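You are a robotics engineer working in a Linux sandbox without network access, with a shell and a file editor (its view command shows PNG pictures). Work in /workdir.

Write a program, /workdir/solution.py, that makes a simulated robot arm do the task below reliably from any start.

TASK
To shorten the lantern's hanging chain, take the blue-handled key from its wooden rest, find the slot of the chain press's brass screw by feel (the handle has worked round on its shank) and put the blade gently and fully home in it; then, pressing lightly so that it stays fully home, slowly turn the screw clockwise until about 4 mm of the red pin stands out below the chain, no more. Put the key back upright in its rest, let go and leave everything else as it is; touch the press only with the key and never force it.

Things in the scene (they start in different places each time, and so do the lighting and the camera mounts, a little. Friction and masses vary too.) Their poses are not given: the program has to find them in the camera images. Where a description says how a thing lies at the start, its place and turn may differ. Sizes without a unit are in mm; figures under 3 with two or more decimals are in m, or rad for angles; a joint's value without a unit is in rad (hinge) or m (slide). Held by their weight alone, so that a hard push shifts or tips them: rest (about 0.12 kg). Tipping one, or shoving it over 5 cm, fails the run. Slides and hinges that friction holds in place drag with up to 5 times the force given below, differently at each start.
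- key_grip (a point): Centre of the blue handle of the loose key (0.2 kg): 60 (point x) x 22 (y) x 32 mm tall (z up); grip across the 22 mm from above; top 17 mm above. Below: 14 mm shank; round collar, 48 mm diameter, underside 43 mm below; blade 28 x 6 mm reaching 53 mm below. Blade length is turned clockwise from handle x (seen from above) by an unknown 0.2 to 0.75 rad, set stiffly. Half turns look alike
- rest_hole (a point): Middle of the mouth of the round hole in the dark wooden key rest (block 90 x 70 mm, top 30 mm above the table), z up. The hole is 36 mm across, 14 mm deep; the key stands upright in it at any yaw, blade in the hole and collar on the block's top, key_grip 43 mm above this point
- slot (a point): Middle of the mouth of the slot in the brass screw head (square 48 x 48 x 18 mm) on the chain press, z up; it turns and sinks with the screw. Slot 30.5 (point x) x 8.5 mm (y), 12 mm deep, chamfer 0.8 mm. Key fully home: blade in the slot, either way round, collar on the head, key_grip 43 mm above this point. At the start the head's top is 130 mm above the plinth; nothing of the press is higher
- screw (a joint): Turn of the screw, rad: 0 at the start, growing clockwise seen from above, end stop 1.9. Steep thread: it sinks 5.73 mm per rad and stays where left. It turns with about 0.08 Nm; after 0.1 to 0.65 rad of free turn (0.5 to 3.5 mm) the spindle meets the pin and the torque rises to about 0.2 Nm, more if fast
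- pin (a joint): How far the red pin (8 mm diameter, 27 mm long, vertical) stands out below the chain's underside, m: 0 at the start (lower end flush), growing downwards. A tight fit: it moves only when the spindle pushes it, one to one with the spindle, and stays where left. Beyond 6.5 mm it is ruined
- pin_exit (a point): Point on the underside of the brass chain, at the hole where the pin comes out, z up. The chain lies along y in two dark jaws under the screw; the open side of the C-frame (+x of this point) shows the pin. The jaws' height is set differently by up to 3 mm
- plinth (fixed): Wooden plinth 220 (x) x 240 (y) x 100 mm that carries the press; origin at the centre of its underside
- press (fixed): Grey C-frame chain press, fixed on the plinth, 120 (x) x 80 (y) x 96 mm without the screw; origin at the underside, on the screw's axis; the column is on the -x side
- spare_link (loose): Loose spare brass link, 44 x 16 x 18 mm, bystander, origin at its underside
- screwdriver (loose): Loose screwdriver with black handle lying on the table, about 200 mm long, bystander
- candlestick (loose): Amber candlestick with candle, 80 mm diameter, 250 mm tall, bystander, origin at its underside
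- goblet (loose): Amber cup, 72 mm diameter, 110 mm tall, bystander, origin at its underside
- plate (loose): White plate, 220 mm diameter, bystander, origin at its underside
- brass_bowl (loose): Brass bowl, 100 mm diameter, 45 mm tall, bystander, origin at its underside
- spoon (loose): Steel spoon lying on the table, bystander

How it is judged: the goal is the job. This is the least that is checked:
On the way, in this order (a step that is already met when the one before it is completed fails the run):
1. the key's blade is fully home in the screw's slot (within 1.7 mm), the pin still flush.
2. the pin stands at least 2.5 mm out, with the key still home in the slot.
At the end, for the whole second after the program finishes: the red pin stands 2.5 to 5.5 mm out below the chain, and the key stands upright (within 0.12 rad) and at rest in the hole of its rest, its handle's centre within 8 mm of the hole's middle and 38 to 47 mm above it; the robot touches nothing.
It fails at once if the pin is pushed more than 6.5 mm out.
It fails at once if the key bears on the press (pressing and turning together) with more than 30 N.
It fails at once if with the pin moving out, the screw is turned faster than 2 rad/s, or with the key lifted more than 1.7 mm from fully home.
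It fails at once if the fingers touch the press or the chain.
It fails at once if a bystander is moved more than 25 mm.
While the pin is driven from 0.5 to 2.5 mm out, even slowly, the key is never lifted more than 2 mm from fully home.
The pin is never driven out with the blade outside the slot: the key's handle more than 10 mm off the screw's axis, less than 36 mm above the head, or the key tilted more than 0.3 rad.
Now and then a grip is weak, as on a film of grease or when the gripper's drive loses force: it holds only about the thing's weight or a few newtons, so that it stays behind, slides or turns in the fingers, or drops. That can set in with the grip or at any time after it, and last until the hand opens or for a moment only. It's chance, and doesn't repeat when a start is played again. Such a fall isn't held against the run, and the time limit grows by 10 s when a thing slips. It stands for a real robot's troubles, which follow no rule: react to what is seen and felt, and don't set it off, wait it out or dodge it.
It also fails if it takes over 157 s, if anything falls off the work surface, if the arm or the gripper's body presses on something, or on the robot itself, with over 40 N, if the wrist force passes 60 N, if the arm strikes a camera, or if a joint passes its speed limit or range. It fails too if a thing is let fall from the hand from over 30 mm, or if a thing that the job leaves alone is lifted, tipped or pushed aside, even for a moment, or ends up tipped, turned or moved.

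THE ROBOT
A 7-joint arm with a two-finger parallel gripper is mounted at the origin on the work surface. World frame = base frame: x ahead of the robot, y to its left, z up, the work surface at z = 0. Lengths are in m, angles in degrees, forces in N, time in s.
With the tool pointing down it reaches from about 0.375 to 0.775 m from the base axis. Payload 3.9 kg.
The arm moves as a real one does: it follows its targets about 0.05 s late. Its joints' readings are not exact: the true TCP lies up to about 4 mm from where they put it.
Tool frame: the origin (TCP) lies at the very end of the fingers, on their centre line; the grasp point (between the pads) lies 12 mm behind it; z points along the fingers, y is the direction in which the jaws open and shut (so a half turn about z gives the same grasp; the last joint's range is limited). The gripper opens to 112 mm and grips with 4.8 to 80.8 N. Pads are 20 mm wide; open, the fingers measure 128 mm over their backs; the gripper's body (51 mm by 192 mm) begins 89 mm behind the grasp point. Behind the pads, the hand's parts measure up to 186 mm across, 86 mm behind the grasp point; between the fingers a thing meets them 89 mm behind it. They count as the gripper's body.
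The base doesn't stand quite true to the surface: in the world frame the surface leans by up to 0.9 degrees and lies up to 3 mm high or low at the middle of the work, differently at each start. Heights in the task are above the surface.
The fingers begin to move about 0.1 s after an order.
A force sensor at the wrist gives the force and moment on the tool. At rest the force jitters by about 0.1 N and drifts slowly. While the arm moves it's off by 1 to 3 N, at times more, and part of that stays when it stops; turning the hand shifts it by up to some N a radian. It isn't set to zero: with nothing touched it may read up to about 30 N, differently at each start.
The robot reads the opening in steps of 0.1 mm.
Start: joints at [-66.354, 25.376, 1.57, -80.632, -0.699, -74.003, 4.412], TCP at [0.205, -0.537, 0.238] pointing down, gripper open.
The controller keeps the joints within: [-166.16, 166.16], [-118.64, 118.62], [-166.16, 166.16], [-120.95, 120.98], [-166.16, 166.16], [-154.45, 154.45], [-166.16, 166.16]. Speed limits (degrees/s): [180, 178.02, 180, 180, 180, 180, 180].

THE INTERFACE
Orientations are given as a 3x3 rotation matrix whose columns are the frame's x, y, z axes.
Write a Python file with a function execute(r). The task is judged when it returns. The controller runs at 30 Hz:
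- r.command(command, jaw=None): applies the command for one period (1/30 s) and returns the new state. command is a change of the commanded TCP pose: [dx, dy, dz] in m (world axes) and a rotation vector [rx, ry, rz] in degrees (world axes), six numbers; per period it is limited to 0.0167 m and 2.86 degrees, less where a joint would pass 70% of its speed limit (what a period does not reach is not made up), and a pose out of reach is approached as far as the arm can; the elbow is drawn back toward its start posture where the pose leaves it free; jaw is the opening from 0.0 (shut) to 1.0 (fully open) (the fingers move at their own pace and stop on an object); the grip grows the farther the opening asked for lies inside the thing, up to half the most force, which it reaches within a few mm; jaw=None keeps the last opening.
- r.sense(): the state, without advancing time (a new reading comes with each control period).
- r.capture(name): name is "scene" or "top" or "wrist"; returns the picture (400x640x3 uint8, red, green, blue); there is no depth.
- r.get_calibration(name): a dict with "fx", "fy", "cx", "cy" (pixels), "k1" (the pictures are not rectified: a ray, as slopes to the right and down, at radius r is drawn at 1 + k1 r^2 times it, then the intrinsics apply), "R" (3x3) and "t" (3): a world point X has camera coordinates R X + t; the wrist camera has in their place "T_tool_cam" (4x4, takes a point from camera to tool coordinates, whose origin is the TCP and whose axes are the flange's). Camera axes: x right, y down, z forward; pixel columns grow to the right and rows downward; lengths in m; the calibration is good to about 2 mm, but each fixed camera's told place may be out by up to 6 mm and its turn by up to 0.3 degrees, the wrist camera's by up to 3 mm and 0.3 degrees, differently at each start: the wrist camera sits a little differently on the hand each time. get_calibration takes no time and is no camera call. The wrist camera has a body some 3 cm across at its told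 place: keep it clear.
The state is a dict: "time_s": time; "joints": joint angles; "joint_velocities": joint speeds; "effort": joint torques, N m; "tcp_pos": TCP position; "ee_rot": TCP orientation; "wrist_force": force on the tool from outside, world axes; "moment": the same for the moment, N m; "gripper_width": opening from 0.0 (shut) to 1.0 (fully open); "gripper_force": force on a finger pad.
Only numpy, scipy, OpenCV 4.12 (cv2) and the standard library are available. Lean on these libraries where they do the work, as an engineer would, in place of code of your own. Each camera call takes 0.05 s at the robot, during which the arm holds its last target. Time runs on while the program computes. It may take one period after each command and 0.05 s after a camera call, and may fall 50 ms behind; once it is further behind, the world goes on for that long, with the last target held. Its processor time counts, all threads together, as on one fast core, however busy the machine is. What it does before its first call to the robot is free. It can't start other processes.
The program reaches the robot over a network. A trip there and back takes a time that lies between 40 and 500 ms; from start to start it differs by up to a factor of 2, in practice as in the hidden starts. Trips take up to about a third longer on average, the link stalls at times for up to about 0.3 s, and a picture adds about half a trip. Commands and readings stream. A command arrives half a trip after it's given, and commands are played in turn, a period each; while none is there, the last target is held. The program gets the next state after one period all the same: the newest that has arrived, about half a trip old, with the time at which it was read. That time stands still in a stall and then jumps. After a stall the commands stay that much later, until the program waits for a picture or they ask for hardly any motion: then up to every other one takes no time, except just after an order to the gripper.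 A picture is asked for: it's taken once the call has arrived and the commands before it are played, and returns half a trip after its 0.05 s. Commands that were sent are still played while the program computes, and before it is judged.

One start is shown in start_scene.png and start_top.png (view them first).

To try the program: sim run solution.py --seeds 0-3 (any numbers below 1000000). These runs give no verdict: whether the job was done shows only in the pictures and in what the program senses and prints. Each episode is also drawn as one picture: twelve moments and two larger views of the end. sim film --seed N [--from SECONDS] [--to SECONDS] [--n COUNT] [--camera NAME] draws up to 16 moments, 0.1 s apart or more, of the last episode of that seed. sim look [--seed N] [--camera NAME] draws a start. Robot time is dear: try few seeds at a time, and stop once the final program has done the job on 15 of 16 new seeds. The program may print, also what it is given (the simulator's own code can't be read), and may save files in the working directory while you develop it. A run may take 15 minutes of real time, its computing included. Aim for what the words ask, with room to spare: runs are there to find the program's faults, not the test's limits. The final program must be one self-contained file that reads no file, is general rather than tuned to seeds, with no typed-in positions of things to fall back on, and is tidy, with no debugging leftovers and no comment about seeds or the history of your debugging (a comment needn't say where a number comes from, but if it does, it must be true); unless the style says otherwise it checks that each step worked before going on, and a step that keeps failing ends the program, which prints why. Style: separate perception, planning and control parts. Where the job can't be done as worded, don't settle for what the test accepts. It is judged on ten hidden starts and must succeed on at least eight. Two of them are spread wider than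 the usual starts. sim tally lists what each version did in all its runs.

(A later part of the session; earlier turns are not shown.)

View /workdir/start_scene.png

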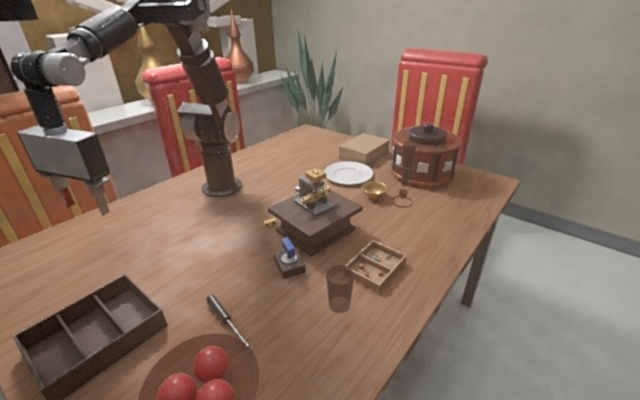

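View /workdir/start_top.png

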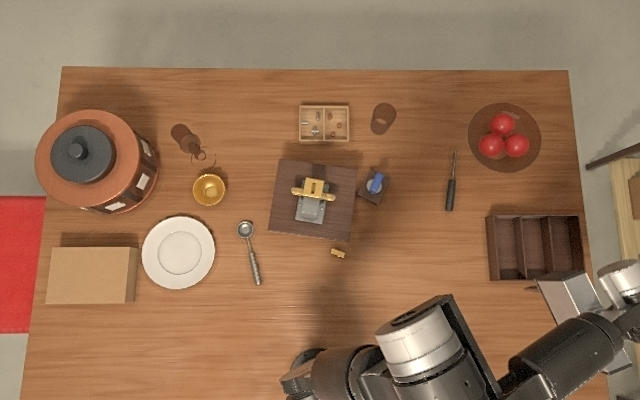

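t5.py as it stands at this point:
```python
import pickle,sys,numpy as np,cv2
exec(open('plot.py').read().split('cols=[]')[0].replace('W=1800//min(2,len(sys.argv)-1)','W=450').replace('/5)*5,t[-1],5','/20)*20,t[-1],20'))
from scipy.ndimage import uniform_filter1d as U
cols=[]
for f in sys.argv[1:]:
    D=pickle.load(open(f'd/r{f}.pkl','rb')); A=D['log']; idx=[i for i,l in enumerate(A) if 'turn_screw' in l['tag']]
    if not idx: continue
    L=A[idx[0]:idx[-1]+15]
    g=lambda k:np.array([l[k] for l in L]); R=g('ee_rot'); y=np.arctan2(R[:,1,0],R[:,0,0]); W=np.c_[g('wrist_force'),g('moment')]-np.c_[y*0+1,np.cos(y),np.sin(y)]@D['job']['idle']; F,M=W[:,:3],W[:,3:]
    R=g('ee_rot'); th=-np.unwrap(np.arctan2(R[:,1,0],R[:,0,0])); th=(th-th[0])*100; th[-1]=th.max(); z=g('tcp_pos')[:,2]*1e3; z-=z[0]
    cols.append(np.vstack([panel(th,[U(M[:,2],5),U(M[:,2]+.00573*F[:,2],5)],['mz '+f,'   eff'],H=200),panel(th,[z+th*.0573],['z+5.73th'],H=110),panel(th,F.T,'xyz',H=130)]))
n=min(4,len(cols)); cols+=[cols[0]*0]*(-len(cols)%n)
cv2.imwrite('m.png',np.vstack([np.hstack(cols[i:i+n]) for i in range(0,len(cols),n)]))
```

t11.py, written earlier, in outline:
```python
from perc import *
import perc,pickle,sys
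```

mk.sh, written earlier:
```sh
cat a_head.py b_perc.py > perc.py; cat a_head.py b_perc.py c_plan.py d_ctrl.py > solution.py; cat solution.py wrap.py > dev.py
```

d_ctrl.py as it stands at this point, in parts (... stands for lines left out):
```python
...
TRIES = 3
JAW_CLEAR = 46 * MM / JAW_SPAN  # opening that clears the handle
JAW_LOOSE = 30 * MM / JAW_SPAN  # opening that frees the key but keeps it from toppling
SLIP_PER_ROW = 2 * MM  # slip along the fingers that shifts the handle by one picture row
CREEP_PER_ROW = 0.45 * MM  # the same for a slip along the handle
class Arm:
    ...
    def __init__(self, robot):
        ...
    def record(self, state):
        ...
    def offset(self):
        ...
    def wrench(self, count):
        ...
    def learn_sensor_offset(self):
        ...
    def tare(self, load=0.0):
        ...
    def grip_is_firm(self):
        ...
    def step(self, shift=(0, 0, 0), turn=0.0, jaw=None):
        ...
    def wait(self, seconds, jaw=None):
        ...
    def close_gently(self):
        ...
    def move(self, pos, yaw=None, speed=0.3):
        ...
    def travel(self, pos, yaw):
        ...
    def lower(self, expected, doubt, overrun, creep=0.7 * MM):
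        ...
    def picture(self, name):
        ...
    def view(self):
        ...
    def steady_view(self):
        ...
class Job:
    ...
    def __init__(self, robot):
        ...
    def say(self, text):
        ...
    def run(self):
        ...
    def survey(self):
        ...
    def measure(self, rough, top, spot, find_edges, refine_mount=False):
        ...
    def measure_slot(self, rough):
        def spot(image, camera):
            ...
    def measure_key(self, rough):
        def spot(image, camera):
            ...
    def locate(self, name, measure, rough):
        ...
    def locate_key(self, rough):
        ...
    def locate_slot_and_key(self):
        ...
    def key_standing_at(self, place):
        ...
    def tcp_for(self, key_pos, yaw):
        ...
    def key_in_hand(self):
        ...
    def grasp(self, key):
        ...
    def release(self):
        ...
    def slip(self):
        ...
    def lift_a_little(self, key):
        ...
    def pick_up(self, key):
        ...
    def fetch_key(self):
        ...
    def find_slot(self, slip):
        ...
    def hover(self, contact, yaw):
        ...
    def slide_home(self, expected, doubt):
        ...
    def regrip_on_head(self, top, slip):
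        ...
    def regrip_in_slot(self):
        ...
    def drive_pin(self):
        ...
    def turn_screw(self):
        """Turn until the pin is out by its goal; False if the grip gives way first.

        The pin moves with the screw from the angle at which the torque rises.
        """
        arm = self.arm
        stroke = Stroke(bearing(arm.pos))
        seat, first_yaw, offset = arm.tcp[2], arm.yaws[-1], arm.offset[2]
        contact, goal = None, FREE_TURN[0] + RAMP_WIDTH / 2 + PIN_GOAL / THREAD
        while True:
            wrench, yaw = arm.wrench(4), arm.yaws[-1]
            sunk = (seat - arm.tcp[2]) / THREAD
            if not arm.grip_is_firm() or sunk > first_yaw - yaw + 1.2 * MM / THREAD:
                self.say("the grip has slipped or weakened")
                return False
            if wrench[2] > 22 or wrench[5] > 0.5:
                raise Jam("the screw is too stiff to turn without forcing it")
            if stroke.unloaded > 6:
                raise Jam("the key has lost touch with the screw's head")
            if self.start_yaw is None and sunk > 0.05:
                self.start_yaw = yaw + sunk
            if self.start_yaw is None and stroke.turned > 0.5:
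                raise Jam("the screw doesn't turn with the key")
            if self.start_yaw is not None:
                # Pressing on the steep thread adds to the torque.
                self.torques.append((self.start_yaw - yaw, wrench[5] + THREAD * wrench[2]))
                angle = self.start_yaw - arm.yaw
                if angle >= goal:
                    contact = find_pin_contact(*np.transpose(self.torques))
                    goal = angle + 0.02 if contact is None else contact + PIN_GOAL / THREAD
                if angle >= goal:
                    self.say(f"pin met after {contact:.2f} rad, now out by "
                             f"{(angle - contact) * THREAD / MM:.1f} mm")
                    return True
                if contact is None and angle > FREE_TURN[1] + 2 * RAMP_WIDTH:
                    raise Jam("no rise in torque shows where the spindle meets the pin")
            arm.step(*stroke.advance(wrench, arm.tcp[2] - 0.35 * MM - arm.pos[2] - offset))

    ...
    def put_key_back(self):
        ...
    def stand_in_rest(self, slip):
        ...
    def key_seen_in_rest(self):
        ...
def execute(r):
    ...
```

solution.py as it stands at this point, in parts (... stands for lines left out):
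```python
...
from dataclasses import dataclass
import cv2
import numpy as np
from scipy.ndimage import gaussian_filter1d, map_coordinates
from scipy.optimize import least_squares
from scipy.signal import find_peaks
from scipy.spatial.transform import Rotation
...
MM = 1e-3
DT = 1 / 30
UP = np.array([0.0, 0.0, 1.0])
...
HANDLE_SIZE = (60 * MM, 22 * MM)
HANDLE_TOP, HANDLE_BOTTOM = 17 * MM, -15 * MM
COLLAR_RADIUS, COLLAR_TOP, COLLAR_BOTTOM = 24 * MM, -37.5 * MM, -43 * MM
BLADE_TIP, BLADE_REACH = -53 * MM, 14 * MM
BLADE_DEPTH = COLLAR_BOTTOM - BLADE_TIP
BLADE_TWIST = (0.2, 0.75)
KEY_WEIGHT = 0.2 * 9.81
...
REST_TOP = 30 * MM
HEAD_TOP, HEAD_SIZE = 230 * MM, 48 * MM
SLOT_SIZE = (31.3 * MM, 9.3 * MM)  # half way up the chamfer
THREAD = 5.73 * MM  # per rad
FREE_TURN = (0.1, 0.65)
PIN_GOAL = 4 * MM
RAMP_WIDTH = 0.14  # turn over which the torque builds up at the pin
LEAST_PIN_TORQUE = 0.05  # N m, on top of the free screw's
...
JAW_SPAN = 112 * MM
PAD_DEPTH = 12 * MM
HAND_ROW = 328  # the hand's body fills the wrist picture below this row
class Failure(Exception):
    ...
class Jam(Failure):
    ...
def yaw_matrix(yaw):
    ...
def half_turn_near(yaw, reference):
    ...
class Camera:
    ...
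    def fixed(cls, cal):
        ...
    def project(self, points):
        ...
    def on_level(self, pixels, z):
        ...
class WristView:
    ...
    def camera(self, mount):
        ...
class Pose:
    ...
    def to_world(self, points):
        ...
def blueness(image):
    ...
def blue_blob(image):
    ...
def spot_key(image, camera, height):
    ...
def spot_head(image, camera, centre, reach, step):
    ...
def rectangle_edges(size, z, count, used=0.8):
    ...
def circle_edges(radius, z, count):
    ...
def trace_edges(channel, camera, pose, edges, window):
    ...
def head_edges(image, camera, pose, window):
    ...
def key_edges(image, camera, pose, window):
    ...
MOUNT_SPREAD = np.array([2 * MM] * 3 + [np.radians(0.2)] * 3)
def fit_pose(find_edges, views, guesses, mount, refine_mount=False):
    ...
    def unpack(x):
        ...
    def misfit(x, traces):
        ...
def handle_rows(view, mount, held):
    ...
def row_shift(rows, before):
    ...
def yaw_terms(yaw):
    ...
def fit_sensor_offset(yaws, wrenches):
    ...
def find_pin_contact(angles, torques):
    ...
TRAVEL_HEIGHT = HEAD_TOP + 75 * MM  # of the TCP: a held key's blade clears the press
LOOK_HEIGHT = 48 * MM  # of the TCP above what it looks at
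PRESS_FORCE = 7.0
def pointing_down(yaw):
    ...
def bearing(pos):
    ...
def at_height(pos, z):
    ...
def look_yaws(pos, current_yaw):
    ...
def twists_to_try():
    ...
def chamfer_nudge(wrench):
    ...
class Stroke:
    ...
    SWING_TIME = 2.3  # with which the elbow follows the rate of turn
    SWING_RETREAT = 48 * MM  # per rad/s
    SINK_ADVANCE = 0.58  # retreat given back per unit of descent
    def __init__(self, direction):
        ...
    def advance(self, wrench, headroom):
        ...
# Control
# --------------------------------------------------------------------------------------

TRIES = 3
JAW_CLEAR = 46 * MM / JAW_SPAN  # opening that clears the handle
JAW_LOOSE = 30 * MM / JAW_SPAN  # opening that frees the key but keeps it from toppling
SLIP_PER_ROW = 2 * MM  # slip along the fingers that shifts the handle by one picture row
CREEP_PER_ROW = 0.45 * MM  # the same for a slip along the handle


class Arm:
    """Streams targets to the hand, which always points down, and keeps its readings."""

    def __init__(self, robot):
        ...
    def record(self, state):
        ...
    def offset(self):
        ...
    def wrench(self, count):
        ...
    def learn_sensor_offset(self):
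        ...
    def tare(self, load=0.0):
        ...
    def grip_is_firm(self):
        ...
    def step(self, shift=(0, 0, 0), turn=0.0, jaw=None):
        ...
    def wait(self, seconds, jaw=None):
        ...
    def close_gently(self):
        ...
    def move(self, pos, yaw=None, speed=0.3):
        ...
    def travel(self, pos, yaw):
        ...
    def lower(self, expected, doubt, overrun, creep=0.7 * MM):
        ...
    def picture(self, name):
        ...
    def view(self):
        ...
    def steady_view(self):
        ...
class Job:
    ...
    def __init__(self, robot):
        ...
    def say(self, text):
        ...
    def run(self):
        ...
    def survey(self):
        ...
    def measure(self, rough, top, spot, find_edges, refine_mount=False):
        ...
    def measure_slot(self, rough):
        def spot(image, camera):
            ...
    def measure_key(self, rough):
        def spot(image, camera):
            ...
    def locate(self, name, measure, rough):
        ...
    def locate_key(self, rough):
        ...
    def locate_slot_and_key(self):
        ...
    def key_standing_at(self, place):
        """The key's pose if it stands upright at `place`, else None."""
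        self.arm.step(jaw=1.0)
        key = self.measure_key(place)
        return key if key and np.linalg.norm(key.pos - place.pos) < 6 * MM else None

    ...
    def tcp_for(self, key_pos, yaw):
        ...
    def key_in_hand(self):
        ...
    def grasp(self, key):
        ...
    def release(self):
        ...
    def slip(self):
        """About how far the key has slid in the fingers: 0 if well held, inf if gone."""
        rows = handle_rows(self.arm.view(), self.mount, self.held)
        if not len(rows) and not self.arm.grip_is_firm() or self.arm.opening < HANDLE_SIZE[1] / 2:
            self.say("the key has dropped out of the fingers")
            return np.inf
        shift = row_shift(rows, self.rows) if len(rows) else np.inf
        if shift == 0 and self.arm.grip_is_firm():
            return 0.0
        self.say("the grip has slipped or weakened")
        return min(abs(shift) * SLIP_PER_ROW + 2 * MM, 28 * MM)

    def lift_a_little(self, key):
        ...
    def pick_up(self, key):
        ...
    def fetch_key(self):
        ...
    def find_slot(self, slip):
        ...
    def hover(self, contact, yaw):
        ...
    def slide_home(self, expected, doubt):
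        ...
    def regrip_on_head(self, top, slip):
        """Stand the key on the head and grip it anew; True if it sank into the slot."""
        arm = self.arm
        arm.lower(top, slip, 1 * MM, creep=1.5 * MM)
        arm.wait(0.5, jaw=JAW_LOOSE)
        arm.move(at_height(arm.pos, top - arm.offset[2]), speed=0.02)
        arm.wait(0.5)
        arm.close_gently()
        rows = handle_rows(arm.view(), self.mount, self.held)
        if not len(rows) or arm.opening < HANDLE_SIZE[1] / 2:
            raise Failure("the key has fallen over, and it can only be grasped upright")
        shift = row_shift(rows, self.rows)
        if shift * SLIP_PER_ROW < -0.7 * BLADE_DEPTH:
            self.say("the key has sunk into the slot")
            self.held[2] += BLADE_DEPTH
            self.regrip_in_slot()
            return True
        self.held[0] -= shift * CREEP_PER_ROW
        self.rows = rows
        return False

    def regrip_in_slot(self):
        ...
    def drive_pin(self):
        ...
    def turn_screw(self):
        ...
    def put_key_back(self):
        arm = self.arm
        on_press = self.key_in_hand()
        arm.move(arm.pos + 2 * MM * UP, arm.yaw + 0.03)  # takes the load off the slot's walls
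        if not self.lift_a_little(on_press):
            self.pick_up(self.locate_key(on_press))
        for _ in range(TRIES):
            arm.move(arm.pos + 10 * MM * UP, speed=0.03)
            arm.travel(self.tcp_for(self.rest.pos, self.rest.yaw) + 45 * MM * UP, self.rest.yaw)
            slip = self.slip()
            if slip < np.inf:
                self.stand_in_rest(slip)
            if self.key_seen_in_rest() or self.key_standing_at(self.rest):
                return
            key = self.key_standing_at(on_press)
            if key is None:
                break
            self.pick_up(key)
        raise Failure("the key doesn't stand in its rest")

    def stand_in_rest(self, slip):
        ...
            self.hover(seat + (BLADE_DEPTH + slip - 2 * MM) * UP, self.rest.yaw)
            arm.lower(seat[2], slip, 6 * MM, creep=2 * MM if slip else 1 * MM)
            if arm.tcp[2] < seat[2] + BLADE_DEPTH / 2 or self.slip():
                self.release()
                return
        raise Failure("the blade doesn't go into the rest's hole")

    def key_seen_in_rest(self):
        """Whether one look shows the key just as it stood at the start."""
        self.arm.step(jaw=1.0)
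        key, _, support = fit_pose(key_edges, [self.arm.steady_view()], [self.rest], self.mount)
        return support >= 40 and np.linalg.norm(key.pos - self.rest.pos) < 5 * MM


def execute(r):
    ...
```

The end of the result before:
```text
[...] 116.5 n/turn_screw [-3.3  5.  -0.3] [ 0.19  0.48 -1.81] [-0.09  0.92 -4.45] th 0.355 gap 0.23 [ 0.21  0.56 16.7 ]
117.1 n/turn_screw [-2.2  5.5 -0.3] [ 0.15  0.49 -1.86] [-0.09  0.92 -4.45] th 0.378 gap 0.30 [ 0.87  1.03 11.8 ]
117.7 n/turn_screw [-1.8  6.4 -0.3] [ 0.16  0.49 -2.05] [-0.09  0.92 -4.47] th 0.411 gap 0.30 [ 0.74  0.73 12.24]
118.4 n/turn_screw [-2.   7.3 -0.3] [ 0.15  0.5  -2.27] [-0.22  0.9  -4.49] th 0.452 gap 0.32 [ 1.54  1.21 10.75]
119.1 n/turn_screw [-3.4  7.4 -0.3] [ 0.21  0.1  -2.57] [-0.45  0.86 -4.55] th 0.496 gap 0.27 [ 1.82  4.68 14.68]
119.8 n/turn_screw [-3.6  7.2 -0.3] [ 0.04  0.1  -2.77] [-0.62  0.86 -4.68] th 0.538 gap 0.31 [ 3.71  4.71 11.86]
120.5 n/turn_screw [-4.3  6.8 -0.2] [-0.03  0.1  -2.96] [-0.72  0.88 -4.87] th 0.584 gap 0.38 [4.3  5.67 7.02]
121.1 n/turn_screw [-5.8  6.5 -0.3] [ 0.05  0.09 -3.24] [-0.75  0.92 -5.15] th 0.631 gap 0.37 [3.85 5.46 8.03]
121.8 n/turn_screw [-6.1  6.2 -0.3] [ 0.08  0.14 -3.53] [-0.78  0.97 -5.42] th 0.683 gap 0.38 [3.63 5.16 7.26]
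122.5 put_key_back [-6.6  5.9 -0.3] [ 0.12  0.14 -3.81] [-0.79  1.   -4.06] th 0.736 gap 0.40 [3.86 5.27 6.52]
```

```bash
cd /workdir; sed -i 's/wrench\[2\] > 22/wrench[2] > 24/' d_ctrl.py; sh mk.sh; cat dev.py fault.py > dev3.py; sim run dev3.py --seeds 102-104 > out.txt; grep -v "printed" out.txt | cut -c1-150; python3 t5.py 11871 4631
```

View /workdir/m.png

```text
seed 102: ran (90.49 s, 0.13 s of it while the program computed)
  peaks (forces smoothed over 0.04 s; joint_speed as a share of its limit): {'wrist_N': 12.21, 'joint_speed': 0.55}
      11.4 s  slot at [573.2  60.5 218.4] mm, yaw -0.00
      21.4 s  key at [ 558.7 -200.6   59.6] mm, yaw 0.79
      47.8 s  key home at a twist of 0.26
      69.7 s  pin met after 0.68 rad, now out by 4.0 mm
      89.0 s  done
    log 11871
seed 103: ran (46.7 s, 0.15 s of it while the program computed)
  peaks (forces smoothed over 0.04 s; joint_speed as a share of its limit): {'wrist_N': 3.5, 'joint_speed': 0.44}
      12.5 s  slot at [570.7 117.8 221.9] mm, yaw 0.23
      24.3 s  key at [ 469.5 -188.4   65.1] mm, yaw -0.21
       [fault] ('fetch_key', 14, 26.0, False, 'fetch_key') 31.5417
      34.7 s  the key has dropped out of the fingers
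       [fault ends]
    Stopped: the key has fallen over, and it can only be grasped upright
    log 15720
seed 104: ran (93.46 s, 0.16 s of it while the program computed)
  peaks (forces smoothed over 0.04 s; joint_speed as a share of its limit): {'wrist_N': 9.19, 'joint_speed': 0.59}
      11.7 s  slot at [541.5 164.  225.5] mm, yaw -0.16
      21.5 s  key at [ 596.4 -101.7   66.8] mm, yaw 0.25
      38.5 s  no slot at a twist of 0.26
      50.4 s  key home at a twist of 0.36
      72.6 s  pin met after 0.73 rad, now out by 4.0 mm
      91.9 s  done
    log 4631
seed 102 drawn, picture: /workdir/pics/film_31_102.png
seed 103 drawn, picture: /workdir/pics/film_31_103.png
seed 104 drawn, picture: /workdir/pics/film_31_104.png
3 run
```

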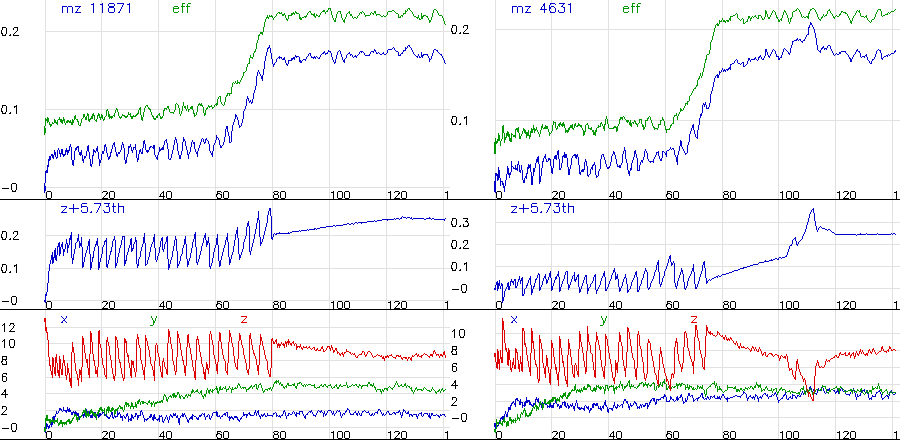

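```bash
cd /workdir; cat > t13.py <<'E'
from t11 import *
D=pickle.load(open('d/r15720.pkl','rb')); m=D['job']['mount']; k=Pose(*D['job']['rest'])
V=steady(D,'measure_key/measure'); print(len(V)); V=V[-2:]
G=[spot_key(v.image,v.camera(m),k.pos[2]) for v in V]
for g in G: g.yaw=half_turn_near(g.yaw,k.yaw); print((g.pos-k.pos)*1e3,g.yaw)
P,_,n=fit_pose(key_edges,V,G,m); print((P.pos-k.pos)*1e3,P.yaw,n)
cv2.imwrite('m.png',np.hstack([cv2.resize(v.image[120:330,190:400,::-1],None,fx=2,fy=2) for v in steady(D,'measure_key/measure')]))
E
python3 t13.py
```

View /workdir/m.png

```text
4
[-2.98 -5.89  0.  ] -0.20142049203053336
[-5.65 -8.5   0.  ] -0.19959931258654784
[-3.5  -7.55 -0.1 ] -0.19818177638607673 63.5
```

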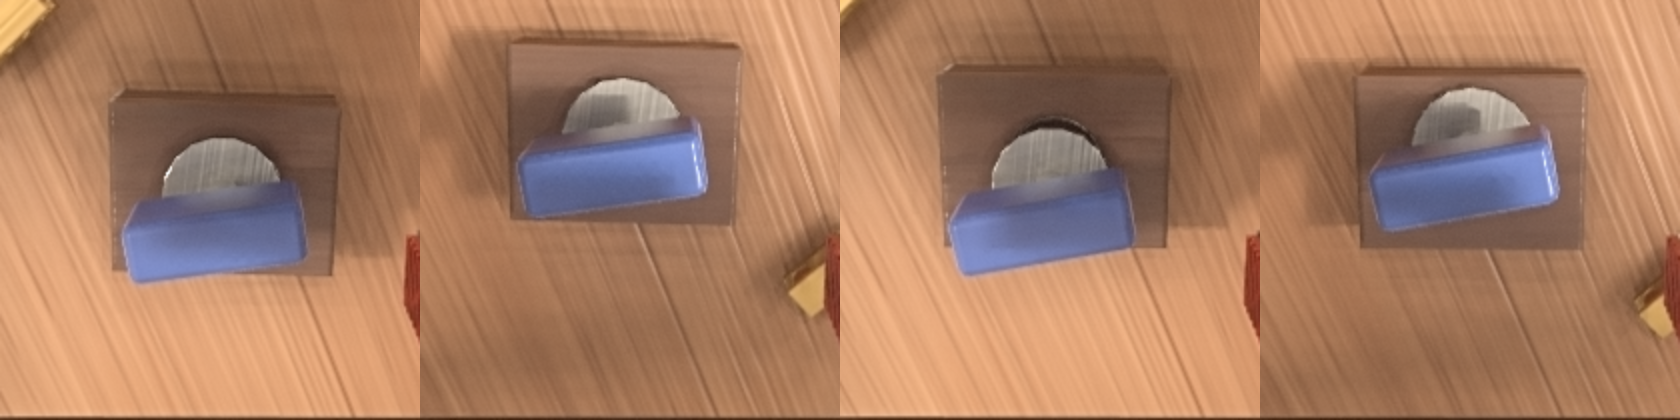

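```bash
cd /workdir; python3 - <<'E'
s=open('d_ctrl.py').read()
s=s.replace('''        """The key's pose if it stands upright at `place`, else None."""''','''        """The key's pose if it stands upright in the hole or slot at `place`, else None."""''')
s=s.replace('''        return key if key and np.linalg.norm(key.pos - place.pos) < 6 * MM else None
''','''        there = key and np.all(np.abs(key.pos - place.pos) < [15 * MM, 15 * MM, 4 * MM])
        return key if there else None

    def is_at_rest_pose(self, key):
        return key is not None and np.linalg.norm(key.pos - self.rest.pos) < 5 * MM
''')
s=s.replace('''            if self.key_seen_in_rest() or self.key_standing_at(self.rest):
                return
            key = self.key_standing_at(on_press)
''','''            if self.is_at_rest_pose(self.glance_at_rest()):
                return
            key = self.key_standing_at(self.rest)
            if self.is_at_rest_pose(key):
                return
            key = key or self.key_standing_at(on_press)
''')
s=s.replace('''    def key_seen_in_rest(self):
        """Whether one look shows the key just as it stood at the start."""''','''    def glance_at_rest(self):
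        """The key's pose from one view; None unless it stands much as it did at the start."""''')
s=s.replace("return support >= 40 and np.linalg.norm(key.pos - self.rest.pos) < 5 * MM","return key if support >= 40 else None")
s=s.replace('''        if not len(rows) and not self.arm.grip_is_firm() or self.arm.opening < HANDLE_SIZE[1] / 2:
''','''        firm = self.arm.grip_is_firm()
        if self.arm.opening < HANDLE_SIZE[1] / 2 or not (firm or len(rows)):
''').replace("if shift == 0 and self.arm.grip_is_firm():","if shift == 0 and firm:")
s=s.replace("CREEP_PER_ROW","SHIFT_PER_ROW")
open('d_ctrl.py','w').write(s)
E
sh mk.sh; cat solution.py; awk 'length>100' solution.py
```

```bash
cd /workdir; cat dev.py fault.py > dev3.py; sim run dev3.py --seeds 103 | cut -c1-150
```

```text
"""Drive the chain press's pin 4 mm out with the blue-handled key, then put the key back.

The file has three parts: perception (pictures to poses), planning (poses to hand
targets) and control (motion, touch and the sequence of the job).
Units are m, rad, N and s unless a name says otherwise.
"""
from dataclasses import dataclass

import cv2
import numpy as np
from scipy.ndimage import gaussian_filter1d, map_coordinates
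from scipy.optimize import least_squares
from scipy.signal import find_peaks
from scipy.spatial.transform import Rotation

cv2.setNumThreads(1)

MM = 1e-3
DT = 1 / 30
UP = np.array([0.0, 0.0, 1.0])

# The key, measured from the centre of its handle.
HANDLE_SIZE = (60 * MM, 22 * MM)
HANDLE_TOP, HANDLE_BOTTOM = 17 * MM, -15 * MM
COLLAR_RADIUS, COLLAR_TOP, COLLAR_BOTTOM = 24 * MM, -37.5 * MM, -43 * MM
BLADE_TIP, BLADE_REACH = -53 * MM, 14 * MM
BLADE_DEPTH = COLLAR_BOTTOM - BLADE_TIP
BLADE_TWIST = (0.2, 0.75)
KEY_WEIGHT = 0.2 * 9.81

# The rest and the press.
REST_TOP = 30 * MM
HEAD_TOP, HEAD_SIZE = 230 * MM, 48 * MM
SLOT_SIZE = (31.3 * MM, 9.3 * MM)  # half way up the chamfer
THREAD = 5.73 * MM  # per rad
FREE_TURN = (0.1, 0.65)
PIN_GOAL = 4 * MM
RAMP_WIDTH = 0.14  # turn over which the torque builds up at the pin
LEAST_PIN_TORQUE = 0.05  # N m, on top of the free screw's

# The hand.
JAW_SPAN = 112 * MM
PAD_DEPTH = 12 * MM
HAND_ROW = 328  # the hand's body fills the wrist picture below this row


class Failure(Exception):
    """A step of the job could not be done."""


class Jam(Failure):
    """A failure at the press with the key still in hand, so that it can be put back."""


def yaw_matrix(yaw):
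    return Rotation.from_rotvec([0, 0, yaw]).as_matrix()


def half_turn_near(yaw, reference):
    """The angle that equals `yaw` up to half turns and lies nearest to `reference`."""
    return reference + (yaw - reference + np.pi / 2) % np.pi - np.pi / 2


# --------------------------------------------------------------------------------------
# Perception
# --------------------------------------------------------------------------------------

@dataclass
class Camera:
    """A lens at a pose; `rot` and `pos` take camera coordinates to the world."""
    lens: dict
    rot: np.ndarray
    pos: np.ndarray

    @classmethod
    def fixed(cls, cal):
        rot = np.asarray(cal["R"]).T
        return cls(cal, rot, -rot @ np.asarray(cal["t"]))

    def project(self, points):
        local = (points - self.pos) @ self.rot
        slope = local[..., :2] / local[..., 2:]
        slope = slope * (1 + self.lens["k1"] * np.sum(slope ** 2, axis=-1, keepdims=True))
        return slope * [self.lens["fx"], self.lens["fy"]] + [self.lens["cx"], self.lens["cy"]]

    def on_level(self, pixels, z):
        """The points at height `z` that are seen at `pixels`."""
        c = self.lens
        matrix = np.array([[c["fx"], 0, c["cx"]], [0, c["fy"], c["cy"]], [0, 0, 1]])
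        slope = cv2.undistortPoints(np.asarray(pixels, float).reshape(-1, 1, 2), matrix,
                                    np.array([c["k1"], 0, 0, 0]))[:, 0]
        rays = np.c_[slope, np.ones(len(slope))] @ self.rot.T
        return self.pos + rays * (z - self.pos[2]) / rays[:, 2:]


@dataclass
class WristView:
    """A wrist picture with the hand pose it was taken from."""
    image: np.ndarray
    cal: dict
    tcp: np.ndarray
    hand_rot: np.ndarray

    def camera(self, mount):
        """`mount` corrects the told camera pose: a shift and a turn, in tool axes."""
        told = np.asarray(self.cal["T_tool_cam"])
        rot = cv2.Rodrigues(mount[3:])[0] @ told[:3, :3]
        return Camera(self.cal, self.hand_rot @ rot,
                      self.tcp + self.hand_rot @ (told[:3, 3] + mount[:3]))


@dataclass
class Pose:
    """Place and turn of an upright thing."""
    pos: np.ndarray
    yaw: float

    def to_world(self, points):
        c, s = np.cos(self.yaw), np.sin(self.yaw)
        return self.pos + points @ np.array([[c, s, 0], [-s, c, 0], [0, 0, 1]])


def blueness(image):
    rgb = image.astype(np.float32)
    return rgb[..., 2] - (rgb[..., 0] + rgb[..., 1]) / 2


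def blue_blob(image):
    """Mask of the bluest patch in the picture, or None if nothing is blue."""
    blue = blueness(image)
    count, labels = cv2.connectedComponents((blue > 18).astype(np.uint8))
    strength = np.bincount(labels.ravel(), np.clip(blue - 18, 0, None).ravel() ** 2, count)
    return labels == strength.argmax() if strength.max() > 5000 else None


def spot_key(image, camera, height):
    """Rough pose of the key, given the height of its handle's centre; None if unseen."""
    blob = blue_blob(image)
    if blob is None:
        return None
    blue = blueness(image)
    rows, cols = np.nonzero(blob & (blue > 0.6 * np.percentile(blue[blob], 80)))
    top = camera.on_level(np.c_[cols, rows], height + HANDLE_TOP)[:, :2]
    long_axis = np.linalg.eigh(np.cov(top.T))[1][:, 1]
    return Pose(np.r_[top.mean(axis=0), height], np.arctan2(long_axis[1], long_axis[0]))


def spot_head(image, camera, centre, reach, step):
    """Rough pose of the slot: the best match of a slotted brass square; None if unseen.

    The picture is redrawn as a map of the level of the head's top, with `step` per pixel,
    that extends `reach` (x, y) each way from `centre`.
    """
    xs, ys = (np.arange(c - d, c + d, step) for c, d in zip(centre[:2], reach))
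    grid = np.stack(np.broadcast_arrays(xs[None], ys[:, None], HEAD_TOP), axis=-1)
    plan = cv2.remap(image, camera.project(grid).astype(np.float32), None,
                     cv2.INTER_LINEAR).astype(np.float32)
    brass = np.clip(plan[..., 1] - 0.25 * plan[..., 0] - 0.6 * plan[..., 2], 0, None)
    half = round(0.6 * HEAD_SIZE / step)
    u, v = np.meshgrid(*[np.arange(-half, half + 1) * step] * 2)
    best_score, best = 0.0, None
    for yaw in np.arange(-np.pi / 2, np.pi / 2, np.pi / 24):
        along = np.abs(u * np.cos(yaw) + v * np.sin(yaw))
        across = np.abs(v * np.cos(yaw) - u * np.sin(yaw))
        face = np.maximum(along, across) < HEAD_SIZE / 2
        slot = (along < SLOT_SIZE[0] / 2) & (across < SLOT_SIZE[1] / 2)
        pattern = cv2.GaussianBlur((face - 1.5 * slot).astype(np.float32), (0, 0), 0.7)
        _, score, _, (col, row) = cv2.minMaxLoc(
            cv2.matchTemplate(brass, pattern, cv2.TM_CCOEFF_NORMED))
        if score > best_score:
            best_score = score
            best = Pose(np.array([xs[col + half], ys[row + half], HEAD_TOP]), yaw)
    return best if best_score > 0.45 else None


def rectangle_edges(size, z, count, used=0.8):
    """Points on a rectangle's sides, away from its corners, and their outward normals."""
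    points, normals = [], []
    for axis in (0, 1):
        n = max(3, round(count * size[1 - axis] / (2 * sum(size))))
        for sign in (-1, 1):
            side = np.zeros((n, 3))
            side[:, axis] = sign * size[axis] / 2
            side[:, 1 - axis] = np.linspace(-used, used, n) * size[1 - axis] / 2
            side[:, 2] = z
            points.append(side)
            normals.append(np.tile(sign * np.eye(3)[axis], (n, 1)))
    return np.vstack(points), np.vstack(normals)


def circle_edges(radius, z, count):
    angles = np.linspace(0, 2 * np.pi, count, endpoint=False)
    normals = np.c_[np.cos(angles), np.sin(angles), np.zeros(count)]
    return radius * normals + z * UP, normals


def trace_edges(channel, camera, pose, edges, window):
    """Find, near each projected model point, where `channel` falls most steeply outwards.

    Returns the model points that have such an edge, the edge pixels and their normals.
    """
    points, normals = edges
    pixels = camera.project(pose.to_world(points))
    tangent = camera.project(pose.to_world(points + MM * np.cross(UP, normals))) - pixels
    outward = camera.project(pose.to_world(points + MM * normals)) - pixels
    normal = tangent[:, ::-1] * [1, -1] / np.linalg.norm(tangent, axis=1, keepdims=True)
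    normal *= np.sign(np.sum(normal * outward, axis=1, keepdims=True))
    offsets = np.arange(-window - 2, window + 2.01, 0.125)
    probes = pixels[:, None] + offsets[:, None] * normal[:, None]
    profile = map_coordinates(channel, [probes[..., 1], probes[..., 0]], order=1, mode="nearest")
    fall = -8 * gaussian_filter1d(profile, 5, axis=1, order=1)
    peak = np.argmax(fall * (np.abs(offsets) <= window), axis=1)
    index = np.arange(len(points))
    found = probes[index, peak]
    good = ((fall[index, peak] > 6) & (np.abs(offsets[peak]) < window)
            & np.all((found > 2) & (found < [channel.shape[1] - 3, HAND_ROW]), axis=1))
    return points[good], found[good], normal[good]


def head_edges(image, camera, pose, window):
    """Edges of the head's top face: its outline and the mouth of the slot."""
    rgb = image.astype(np.float32)
    inside = camera.project(pose.to_world(rectangle_edges((40 * MM, 30 * MM), 0, 24)[0]))
    cols, rows = np.clip(inside.round().astype(int), 0, [rgb.shape[1] - 1, HAND_ROW]).T
    likeness = -np.linalg.norm(rgb - np.median(rgb[rows, cols], axis=0), axis=-1)
    slot_points, slot_normals = rectangle_edges(SLOT_SIZE, 0, 24)
    return [trace_edges(likeness, camera, pose, rectangle_edges((HEAD_SIZE,) * 2, 0, 72), window),
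            trace_edges(rgb[..., 1], camera, pose, (slot_points, -slot_normals), window)]


def key_edges(image, camera, pose, window):
    """Edges of the handle's top face and of the collar where the handle doesn't hide it."""
    corners = np.array([[x * HANDLE_SIZE[0] / 2, y * HANDLE_SIZE[1] / 2, z]
                        for x in (-1, 1) for y in (-1, 1) for z in (HANDLE_BOTTOM, HANDLE_TOP)])
    outline = cv2.convexHull(camera.project(pose.to_world(corners)).astype(np.float32))
    points, normals = circle_edges(COLLAR_RADIUS, COLLAR_TOP, 64)
    clear = np.array([cv2.pointPolygonTest(outline, tuple(p), True) < -3
                      for p in camera.project(pose.to_world(points))])
    rounded_top = rectangle_edges(np.subtract(HANDLE_SIZE, MM), HANDLE_TOP - 3.3 * MM, 56, 0.7)
    return [trace_edges(blueness(image), camera, pose, rounded_top, window),
            trace_edges(image[..., 2].astype(np.float32), camera, pose,
                        (points[clear], normals[clear]), window)]


MOUNT_SPREAD = np.array([2 * MM] * 3 + [np.radians(0.2)] * 3)


def fit_pose(find_edges, views, guesses, mount, refine_mount=False):
    """Fit a thing's pose to its edges in wrist views, starting from a guess for each view.

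    Views from different turns of the hand also show how the camera sits on it, so with
    `refine_mount` the mount is fitted too. Returns the pose, the mount and the number
    of edge points per view that the fit explains.
    """
    def unpack(x):
        return Pose(x[:3] * MM, x[3] / 50), (x[4:] * MOUNT_SPREAD if refine_mount else mount)

    def misfit(x, traces):
        """Edge errors in pixels, then a weak pull towards the told mount."""
        pose, trial_mount = unpack(x)
        errors = [np.sum((view.camera(trial_mount).project(pose.to_world(points)) - pixels)
                         * normals, axis=1)
                  for view, (points, pixels, normals) in zip(views, traces)]
        return np.concatenate(errors + [np.repeat(x[4:] / 4, 16)])

    x = np.r_[guesses[0].pos / MM, guesses[0].yaw * 50]
    if refine_mount:
        x = np.r_[x, mount / MOUNT_SPREAD]
    for window in (5, 3, 2):
        traces = [[np.concatenate(part) for part in
                   zip(*find_edges(view.image, view.camera(unpack(x)[1]), guess, window))]
                  for view, guess in zip(views, guesses)]
        if min(len(trace[0]) for trace in traces) < 15:
            return *unpack(x), 0
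        x = least_squares(misfit, x, args=(traces,), loss="soft_l1", f_scale=0.4,
                          xtol=1e-5, max_nfev=15).x
        guesses = [unpack(x)[0]] * len(views)
    errors = misfit(x, traces)[:sum(len(trace[0]) for trace in traces)]
    return *unpack(x), np.sum(np.abs(errors) < 0.8) / len(views)


def handle_rows(view, mount, held):
    """Picture rows of the lower and upper edge of a held handle's near end, where visible.

    `held` is the handle's centre in tool coordinates. The rows shift if the key slips.
    """
    top = view.tcp + view.hand_rot @ (held - HANDLE_TOP * UP)
    col = round(view.camera(mount).project(top)[0])
    profile = blueness(view.image)[:HAND_ROW, col - 10:col + 10].mean(axis=1)
    rows = np.arange(100, HAND_ROW - 1, 0.1)
    profile = np.interp(rows, np.arange(HAND_ROW), profile)
    peaks, _ = find_peaks(10 * gaussian_filter1d(profile, 12, order=1), height=1.5, prominence=1)
    into_blue = [p for p in peaks if p + 300 < len(rows)
                 and profile[p + 50:p + 300].min() > 2 and profile[p:].max() > 20]
    return rows[into_blue[:2]]


def row_shift(rows, before):
    """How far the handle's near end has moved down the picture; 0 if it hasn't moved."""
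    shifts = rows[:, None] - before
    if np.abs(shifts).min() < 1.0:
        return 0.0
    return shifts.flat[np.abs(shifts).argmin()] if len(rows) != len(before) else shifts[0, 0]


def yaw_terms(yaw):
    return np.array([np.ones_like(yaw), np.cos(yaw), np.sin(yaw)]).T


def fit_sensor_offset(yaws, wrenches):
    """The idle reading of the force sensor, which varies as a sine of the hand's yaw."""
    return np.linalg.lstsq(yaw_terms(np.array(yaws)), np.array(wrenches), rcond=None)[0]


def find_pin_contact(angles, torques):
    """The screw angle half way up the torque's rise at the pin; None before that rise."""
    earliest = FREE_TURN[0] + RAMP_WIDTH / 2
    latest = min(FREE_TURN[1] + RAMP_WIDTH, angles[-1] - RAMP_WIDTH / 2)
    best_error, best = np.inf, None
    for middle in np.arange(earliest, latest, 0.01):
        terms = np.c_[np.ones(len(angles)), np.clip((angles - middle) / RAMP_WIDTH, -0.5, 0.5)]
        weights = np.linalg.lstsq(terms, torques, rcond=None)[0]
        error = np.sum((terms @ weights - torques) ** 2)
        if weights[1] > LEAST_PIN_TORQUE and error < best_error:
            best_error, best = error, middle
    return best


# --------------------------------------------------------------------------------------
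# Planning
# --------------------------------------------------------------------------------------

TRAVEL_HEIGHT = HEAD_TOP + 75 * MM  # of the TCP: a held key's blade clears the press
LOOK_HEIGHT = 48 * MM  # of the TCP above what it looks at
PRESS_FORCE = 7.0


def pointing_down(yaw):
    """Hand orientation with the fingers down and the tool's x axis at `yaw`."""
    return yaw_matrix(yaw) @ np.diag([1.0, -1.0, -1.0])


def bearing(pos):
    """The direction from the base, and the hand yaw that centres the last joint there."""
    return np.arctan2(pos[1], pos[0])


def at_height(pos, z):
    return np.array([pos[0], pos[1], z])


def look_yaws(pos, current_yaw):
    """Two opposite hand yaws, between which the error of the camera's mount cancels."""
    yaws = bearing(pos) + np.array([-np.pi / 2, np.pi / 2])
< truncated lines 355-571 >
..."Rough poses of the slot and the key, from the top camera."""
        camera = Camera.fixed(self.robot.get_calibration("top"))
        for _ in range(TRIES):
            image = self.arm.picture("top")
            slot = spot_head(image, camera, (0.575, 0.0), (0.27, 0.45), 2.5 * MM)
            key = spot_key(image, camera, REST_TOP - COLLAR_BOTTOM)
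            if slot and key:
                return [Pose(p.pos, half_turn_near(p.yaw, bearing(p.pos))) for p in (slot, key)]
        raise Failure("the top camera doesn't show both the key and the screw")

    def measure(self, rough, top, spot, find_edges, refine_mount=False):
        """Look at a thing from two opposite sides and fit its pose; None if it isn't there.

        The thing reaches `top` above its rough pose.
        """
        arm = self.arm
        views, guesses = [], []
        for yaw in look_yaws(rough.pos, arm.yaw):
            arm.travel(rough.pos + (top + LOOK_HEIGHT) * UP, yaw)
            view = arm.steady_view()
            guess = spot(view.image, view.camera(self.mount))
            if guess is None or np.linalg.norm(guess.pos - rough.pos) > 40 * MM:
                return None
            guess.yaw = half_turn_near(guess.yaw, (guesses[0] if guesses else rough).yaw)
            views.append(view)
            guesses.append(guess)
        pose, mount, support = fit_pose(find_edges, views, guesses, self.mount, refine_mount)
        if support < 25:
            return None
        self.mount = mount
        return pose

    def measure_slot(self, rough):
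        def spot(image, camera):
            return spot_head(image, camera, rough.pos, (60 * MM, 60 * MM), MM)
        return self.measure(rough, 0.0, spot, head_edges, refine_mount=True)

    def measure_key(self, rough):
        def spot(image, camera):
            return spot_key(image, camera, rough.pos[2])
        return self.measure(rough, HANDLE_TOP, spot, key_edges)

    def locate(self, name, measure, rough):
        for _ in range(TRIES):
            pose = measure(rough)
            if pose:
                self.say(f"{name} at {np.round(pose.pos / MM, 1)} mm, yaw {pose.yaw:.2f}")
                return pose
        raise Failure(f"the wrist camera can't make out the {name}")

    def locate_key(self, rough):
        return self.locate("key", self.measure_key, rough)

    def locate_slot_and_key(self):
        slot, key = self.survey()
        self.slot = self.locate("slot", self.measure_slot, slot)
        self.rest = self.locate_key(Pose(key.pos + (self.slot.pos[2] - HEAD_TOP) * UP, key.yaw))
        self.arm.learn_sensor_offset()

    def key_standing_at(self, place):
        """The key's pose if it stands upright in the hole or slot at `place`, else None."""
        self.arm.step(jaw=1.0)
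        key = self.measure_key(place)
        there = key and np.all(np.abs(key.pos - place.pos) < [15 * MM, 15 * MM, 4 * MM])
        return key if there else None

    def is_at_rest_pose(self, key):
        return key is not None and np.linalg.norm(key.pos - self.rest.pos) < 5 * MM

    # Holding the key

    def tcp_for(self, key_pos, yaw):
        """The TCP position that puts the handle's centre at `key_pos`."""
        return key_pos - pointing_down(yaw) @ self.held

    def key_in_hand(self):
        return Pose(self.arm.tcp + self.arm.hand_rot @ self.held, self.arm.yaws[-1])

    def grasp(self, key):
        """Take hold of the key, which stands upright at the measured pose `key`."""
        arm = self.arm
        for _ in range(TRIES):
            target = key.pos - PAD_DEPTH * UP - arm.offset
            arm.step(jaw=JAW_CLEAR)
            arm.move(target + 50 * MM * UP, key.yaw + 0.02)  # closing mustn't turn the screw
            arm.move(target, speed=0.08)
            arm.wait(0.5, jaw=JAW_LOOSE)
            arm.tare(KEY_WEIGHT)
            arm.close_gently()
            view = arm.view()
            self.held = view.hand_rot.T @ (key.pos - view.tcp) * [1, 0, 1]
            self.rows = handle_rows(view, self.mount, self.held)
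            if arm.grip_is_firm() and len(self.rows):
                return
            self.say("the grip is not firm: taking hold again")
            self.release()
            key = self.locate_key(key)
        raise Failure("the fingers get no firm hold of the key")

    def release(self):
        self.arm.wait(0.6, jaw=JAW_CLEAR)
        self.arm.move(self.arm.pos + 50 * MM * UP, speed=0.1)
        self.arm.step(jaw=1.0)

    def slip(self):
        """About how far the key has slid in the fingers: 0 if well held, inf if gone."""
        rows = handle_rows(self.arm.view(), self.mount, self.held)
        firm = self.arm.grip_is_firm()
        if self.arm.opening < HANDLE_SIZE[1] / 2 or not (firm or len(rows)):
            self.say("the key has dropped out of the fingers")
            return np.inf
        shift = row_shift(rows, self.rows) if len(rows) else np.inf
        if shift == 0 and firm:
            return 0.0
        self.say("the grip has slipped or weakened")
        return min(abs(shift) * SLIP_PER_ROW + 2 * MM, 28 * MM)

    def lift_a_little(self, key):
        """Raise the held key, not quite out of its hole; if it slips, set it back and let go."""
        arm = self.arm
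        seat = self.tcp_for(key.pos, arm.yaw)[2]
        arm.move(at_height(arm.pos, seat + 8 * MM), speed=0.02)
        for _ in range(round(2 / DT)):
            if arm.tcp[2] > seat + 3 * MM:
                break
            arm.step()
        if not self.slip():
            return True
        arm.lower(seat, 8 * MM, 0.0, creep=2 * MM)
        self.release()
        return False

    def pick_up(self, key):
        for _ in range(TRIES):
            self.grasp(key)
            if self.lift_a_little(key):
                return
            key = self.locate_key(key)
        raise Failure("the key keeps slipping out of the fingers")

    def fetch_key(self):
        """Bring the key from its rest to above the screw; returns its slip on the way."""
        key = self.rest
        for _ in range(TRIES):
            self.pick_up(key)
            self.arm.travel(at_height(self.slot.pos, TRAVEL_HEIGHT), self.slot.yaw + 0.15)
            slip = self.slip()
            if slip < np.inf:
                return slip
            key = self.key_standing_at(self.rest)
            if key is None:
                raise Failure("the key has fallen over, and it can only be grasped upright")
        raise Failure("the key keeps dropping out of the fingers")

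    # Into the slot

    def find_slot(self, slip):
        """Feel for the slot with light downward probes, and leave the key fully home in it.

        The hand only turns while the blade is clear of the head, so the screw stays put.
        """
        arm = self.arm
        centre = self.slot.pos - BLADE_TIP * UP
        top, doubt = self.tcp_for(centre, 0.0)[2], 1.2 * MM  # TCP height, blade on the head
        regrips = 0
        for twist in twists_to_try():
            yaw, shift = self.slot.yaw + twist, np.zeros(3)
            for _ in range(TRIES):
                self.hover(at_height(self.tcp_for(centre + shift, yaw), top + slip), yaw)
                if not slip:
                    entered = not arm.lower(top, doubt, 1.2 * (doubt + MM))
                    if entered and self.slide_home(top - BLADE_DEPTH, doubt):
                        return
                    nudge = chamfer_nudge(arm.wrench(8))
                    if abs(arm.tcp[2] - top) > doubt + 0.9 * MM or not arm.grip_is_firm():
                        slip = self.slip()
                if slip:
                    regrips += 1
                    if slip == np.inf or regrips > TRIES:
                        raise Failure("the fingers can't keep hold of the key over the press")
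                    if self.regrip_on_head(top, slip):
                        return
                    slip = 0.0
                elif nudge:
                    self.say("the blade is on the slot's chamfer")
                    shift, yaw = shift + nudge[0], yaw + nudge[1]
                else:
                    self.say(f"no slot at a twist of {twist:.2f}")
                    if arm.tcp[2] > top - BLADE_DEPTH / 2:
                        top, doubt = arm.tcp[2], 0.0
                    break
        raise Jam("the blade doesn't find the slot")

    def hover(self, contact, yaw):
        """Settle just above the TCP position `contact`, and zero the force sensor there."""
        arm = self.arm
        above = contact + 5 * MM * UP - arm.offset
        arm.move(at_height(arm.pos, max(arm.pos[2], above[2])))
        arm.move(above, yaw, speed=0.06)
        arm.wait(0.9)
        arm.tare()

    def slide_home(self, expected, doubt):
        """Slide the blade down the slot; True if the collar came to rest on the head."""
        arm = self.arm
        stopped = arm.lower(expected, doubt, 5 * MM, creep=0.6 * MM)
        if not stopped or arm.tcp[2] > expected + 1.5 * doubt + 1 * MM:
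            return False
        self.say(f"key home at a twist of {arm.yaw - self.slot.yaw:.2f}")
        return True

    def regrip_on_head(self, top, slip):
        """Stand the key on the head and grip it anew; True if it sank into the slot."""
        arm = self.arm
        arm.lower(top, slip, 1 * MM, creep=1.5 * MM)
        arm.wait(0.5, jaw=JAW_LOOSE)
        arm.move(at_height(arm.pos, top - arm.offset[2]), speed=0.02)
        arm.wait(0.5)
        arm.close_gently()
        rows = handle_rows(arm.view(), self.mount, self.held)
        if not len(rows) or arm.opening < HANDLE_SIZE[1] / 2:
            raise Failure("the key has fallen over, and it can only be grasped upright")
        shift = row_shift(rows, self.rows)
        if shift * SLIP_PER_ROW < -0.7 * BLADE_DEPTH:
            self.say("the key has sunk into the slot")
            self.held[2] += BLADE_DEPTH
            self.regrip_in_slot()
            return True
        self.held[0] -= shift * SHIFT_PER_ROW
        self.rows = rows
        return False

    def regrip_in_slot(self):
        arm = self.arm
        rough = self.key_in_hand()
        self.release()
        key = self.locate_key(rough)
        lowest_on_head = self.slot.pos[2] - BLADE_TIP - BLADE_DEPTH / 2
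        if key.pos[2] > lowest_on_head:
            raise Failure("the key stands on the head and not in the slot")
        self.grasp(key)
        if not arm.lower(arm.tcp[2], 0.0, 3 * MM, creep=0.6 * MM):
            raise Failure("the key doesn't sit on the screw's head")

    # Turning the screw

    def drive_pin(self):
        for _ in range(TRIES):
            if not self.slip() and self.turn_screw():
                return
            self.regrip_in_slot()
        raise Jam("the grip keeps slipping while the screw is turned")

    def turn_screw(self):
        """Turn until the pin is out by its goal; False if the grip gives way first.

        The pin moves with the screw from the angle at which the torque rises.
        """
        arm = self.arm
        stroke = Stroke(bearing(arm.pos))
        seat, first_yaw, offset = arm.tcp[2], arm.yaws[-1], arm.offset[2]
        contact, goal = None, FREE_TURN[0] + RAMP_WIDTH / 2 + PIN_GOAL / THREAD
        while True:
            wrench, yaw = arm.wrench(4), arm.yaws[-1]
            sunk = (seat - arm.tcp[2]) / THREAD
            if not arm.grip_is_firm() or sunk > first_yaw - yaw + 1.2 * MM / THREAD:
                self.say("the grip has slipped or weakened")
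                return False
            if wrench[2] > 24 or wrench[5] > 0.5:
                raise Jam("the screw is too stiff to turn without forcing it")
            if stroke.unloaded > 6:
                raise Jam("the key has lost touch with the screw's head")
            if self.start_yaw is None and sunk > 0.05:
                self.start_yaw = yaw + sunk
            if self.start_yaw is None and stroke.turned > 0.5:
                raise Jam("the screw doesn't turn with the key")
            if self.start_yaw is not None:
                # Pressing on the steep thread adds to the torque.
                self.torques.append((self.start_yaw - yaw, wrench[5] + THREAD * wrench[2]))
                angle = self.start_yaw - arm.yaw
                if angle >= goal:
                    contact = find_pin_contact(*np.transpose(self.torques))
                    goal = angle + 0.02 if contact is None else contact + PIN_GOAL / THREAD
                if angle >= goal:
                    self.say(f"pin met after {contact:.2f} rad, now out by "
                             f"{(angle - contact) * THREAD / MM:.1f} mm")
                    return True
                if contact is None and angle > FREE_TURN[1] + 2 * RAMP_WIDTH:
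                    raise Jam("no rise in torque shows where the spindle meets the pin")
            arm.step(*stroke.advance(wrench, arm.tcp[2] - 0.35 * MM - arm.pos[2] - offset))

    # Back to the rest

    def put_key_back(self):
        arm = self.arm
        on_press = self.key_in_hand()
        arm.move(arm.pos + 2 * MM * UP, arm.yaw + 0.03)  # takes the load off the slot's walls
        if not self.lift_a_little(on_press):
            self.pick_up(self.locate_key(on_press))
        for _ in range(TRIES):
            arm.move(arm.pos + 10 * MM * UP, speed=0.03)
            arm.travel(self.tcp_for(self.rest.pos, self.rest.yaw) + 45 * MM * UP, self.rest.yaw)
            slip = self.slip()
            if slip < np.inf:
                self.stand_in_rest(slip)
            if self.is_at_rest_pose(self.glance_at_rest()):
                return
            key = self.key_standing_at(self.rest)
            if self.is_at_rest_pose(key):
                return
            key = key or self.key_standing_at(on_press)
            if key is None:
                break
            self.pick_up(key)
        raise Failure("the key doesn't stand in its rest")

    def stand_in_rest(self, slip):
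        """Lower the held key into the rest's hole, feeling for it if the rim is in the way."""
        arm = self.arm
        along = yaw_matrix(self.rest.yaw)[:, 0]
        for shift in (0.0, 4 * MM, -4 * MM):
            seat = self.tcp_for(self.rest.pos + shift * along, self.rest.yaw)
            self.hover(seat + (BLADE_DEPTH + slip - 2 * MM) * UP, self.rest.yaw)
            arm.lower(seat[2], slip, 6 * MM, creep=2 * MM if slip else 1 * MM)
            if arm.tcp[2] < seat[2] + BLADE_DEPTH / 2 or self.slip():
                self.release()
                return
        raise Failure("the blade doesn't go into the rest's hole")

    def glance_at_rest(self):
        """The key's pose from one view; None unless it stands much as it did at the start."""
        self.arm.step(jaw=1.0)
        key, _, support = fit_pose(key_edges, [self.arm.steady_view()], [self.rest], self.mount)
        return key if support >= 40 else None


def execute(r):
    try:
        Job(r).run()
    except Failure as failure:
        print(f"Stopped: {failure}")
```

```text
seed 103: ran (140.6 s, 0.17 s of it while the program computed)
  peaks (forces smoothed over 0.04 s; joint_speed as a share of its limit): {'wrist_N': 11.59, 'joint_speed': 0.44}
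  printed:
      12.5 s  slot at [570.7 117.8 221.9] mm, yaw 0.23
      23.4 s  key at [ 469.5 -188.4   65.1] mm, yaw -0.21
       [fault] ('fetch_key', 14, 26.0, False, 'fetch_key') 30.8583
      34.0 s  the key has dropped out of the fingers
       [fault ends]
      69.8 s  key home at a twist of 0.26
       [fault] ('turn_screw', 150, 21.95, True) 75.475
      83.5 s  the grip has slipped or weakened
       [fault ends]
      94.1 s  key at [571.1 117.8 263.1] mm, yaw 0.00
     119.3 s  pin met after 0.50 rad, now out by 4.0 mm
     138.9 s  done
    log 15720
seed 103 drawn, picture: /workdir/pics/film_32_103.png
1 run
```

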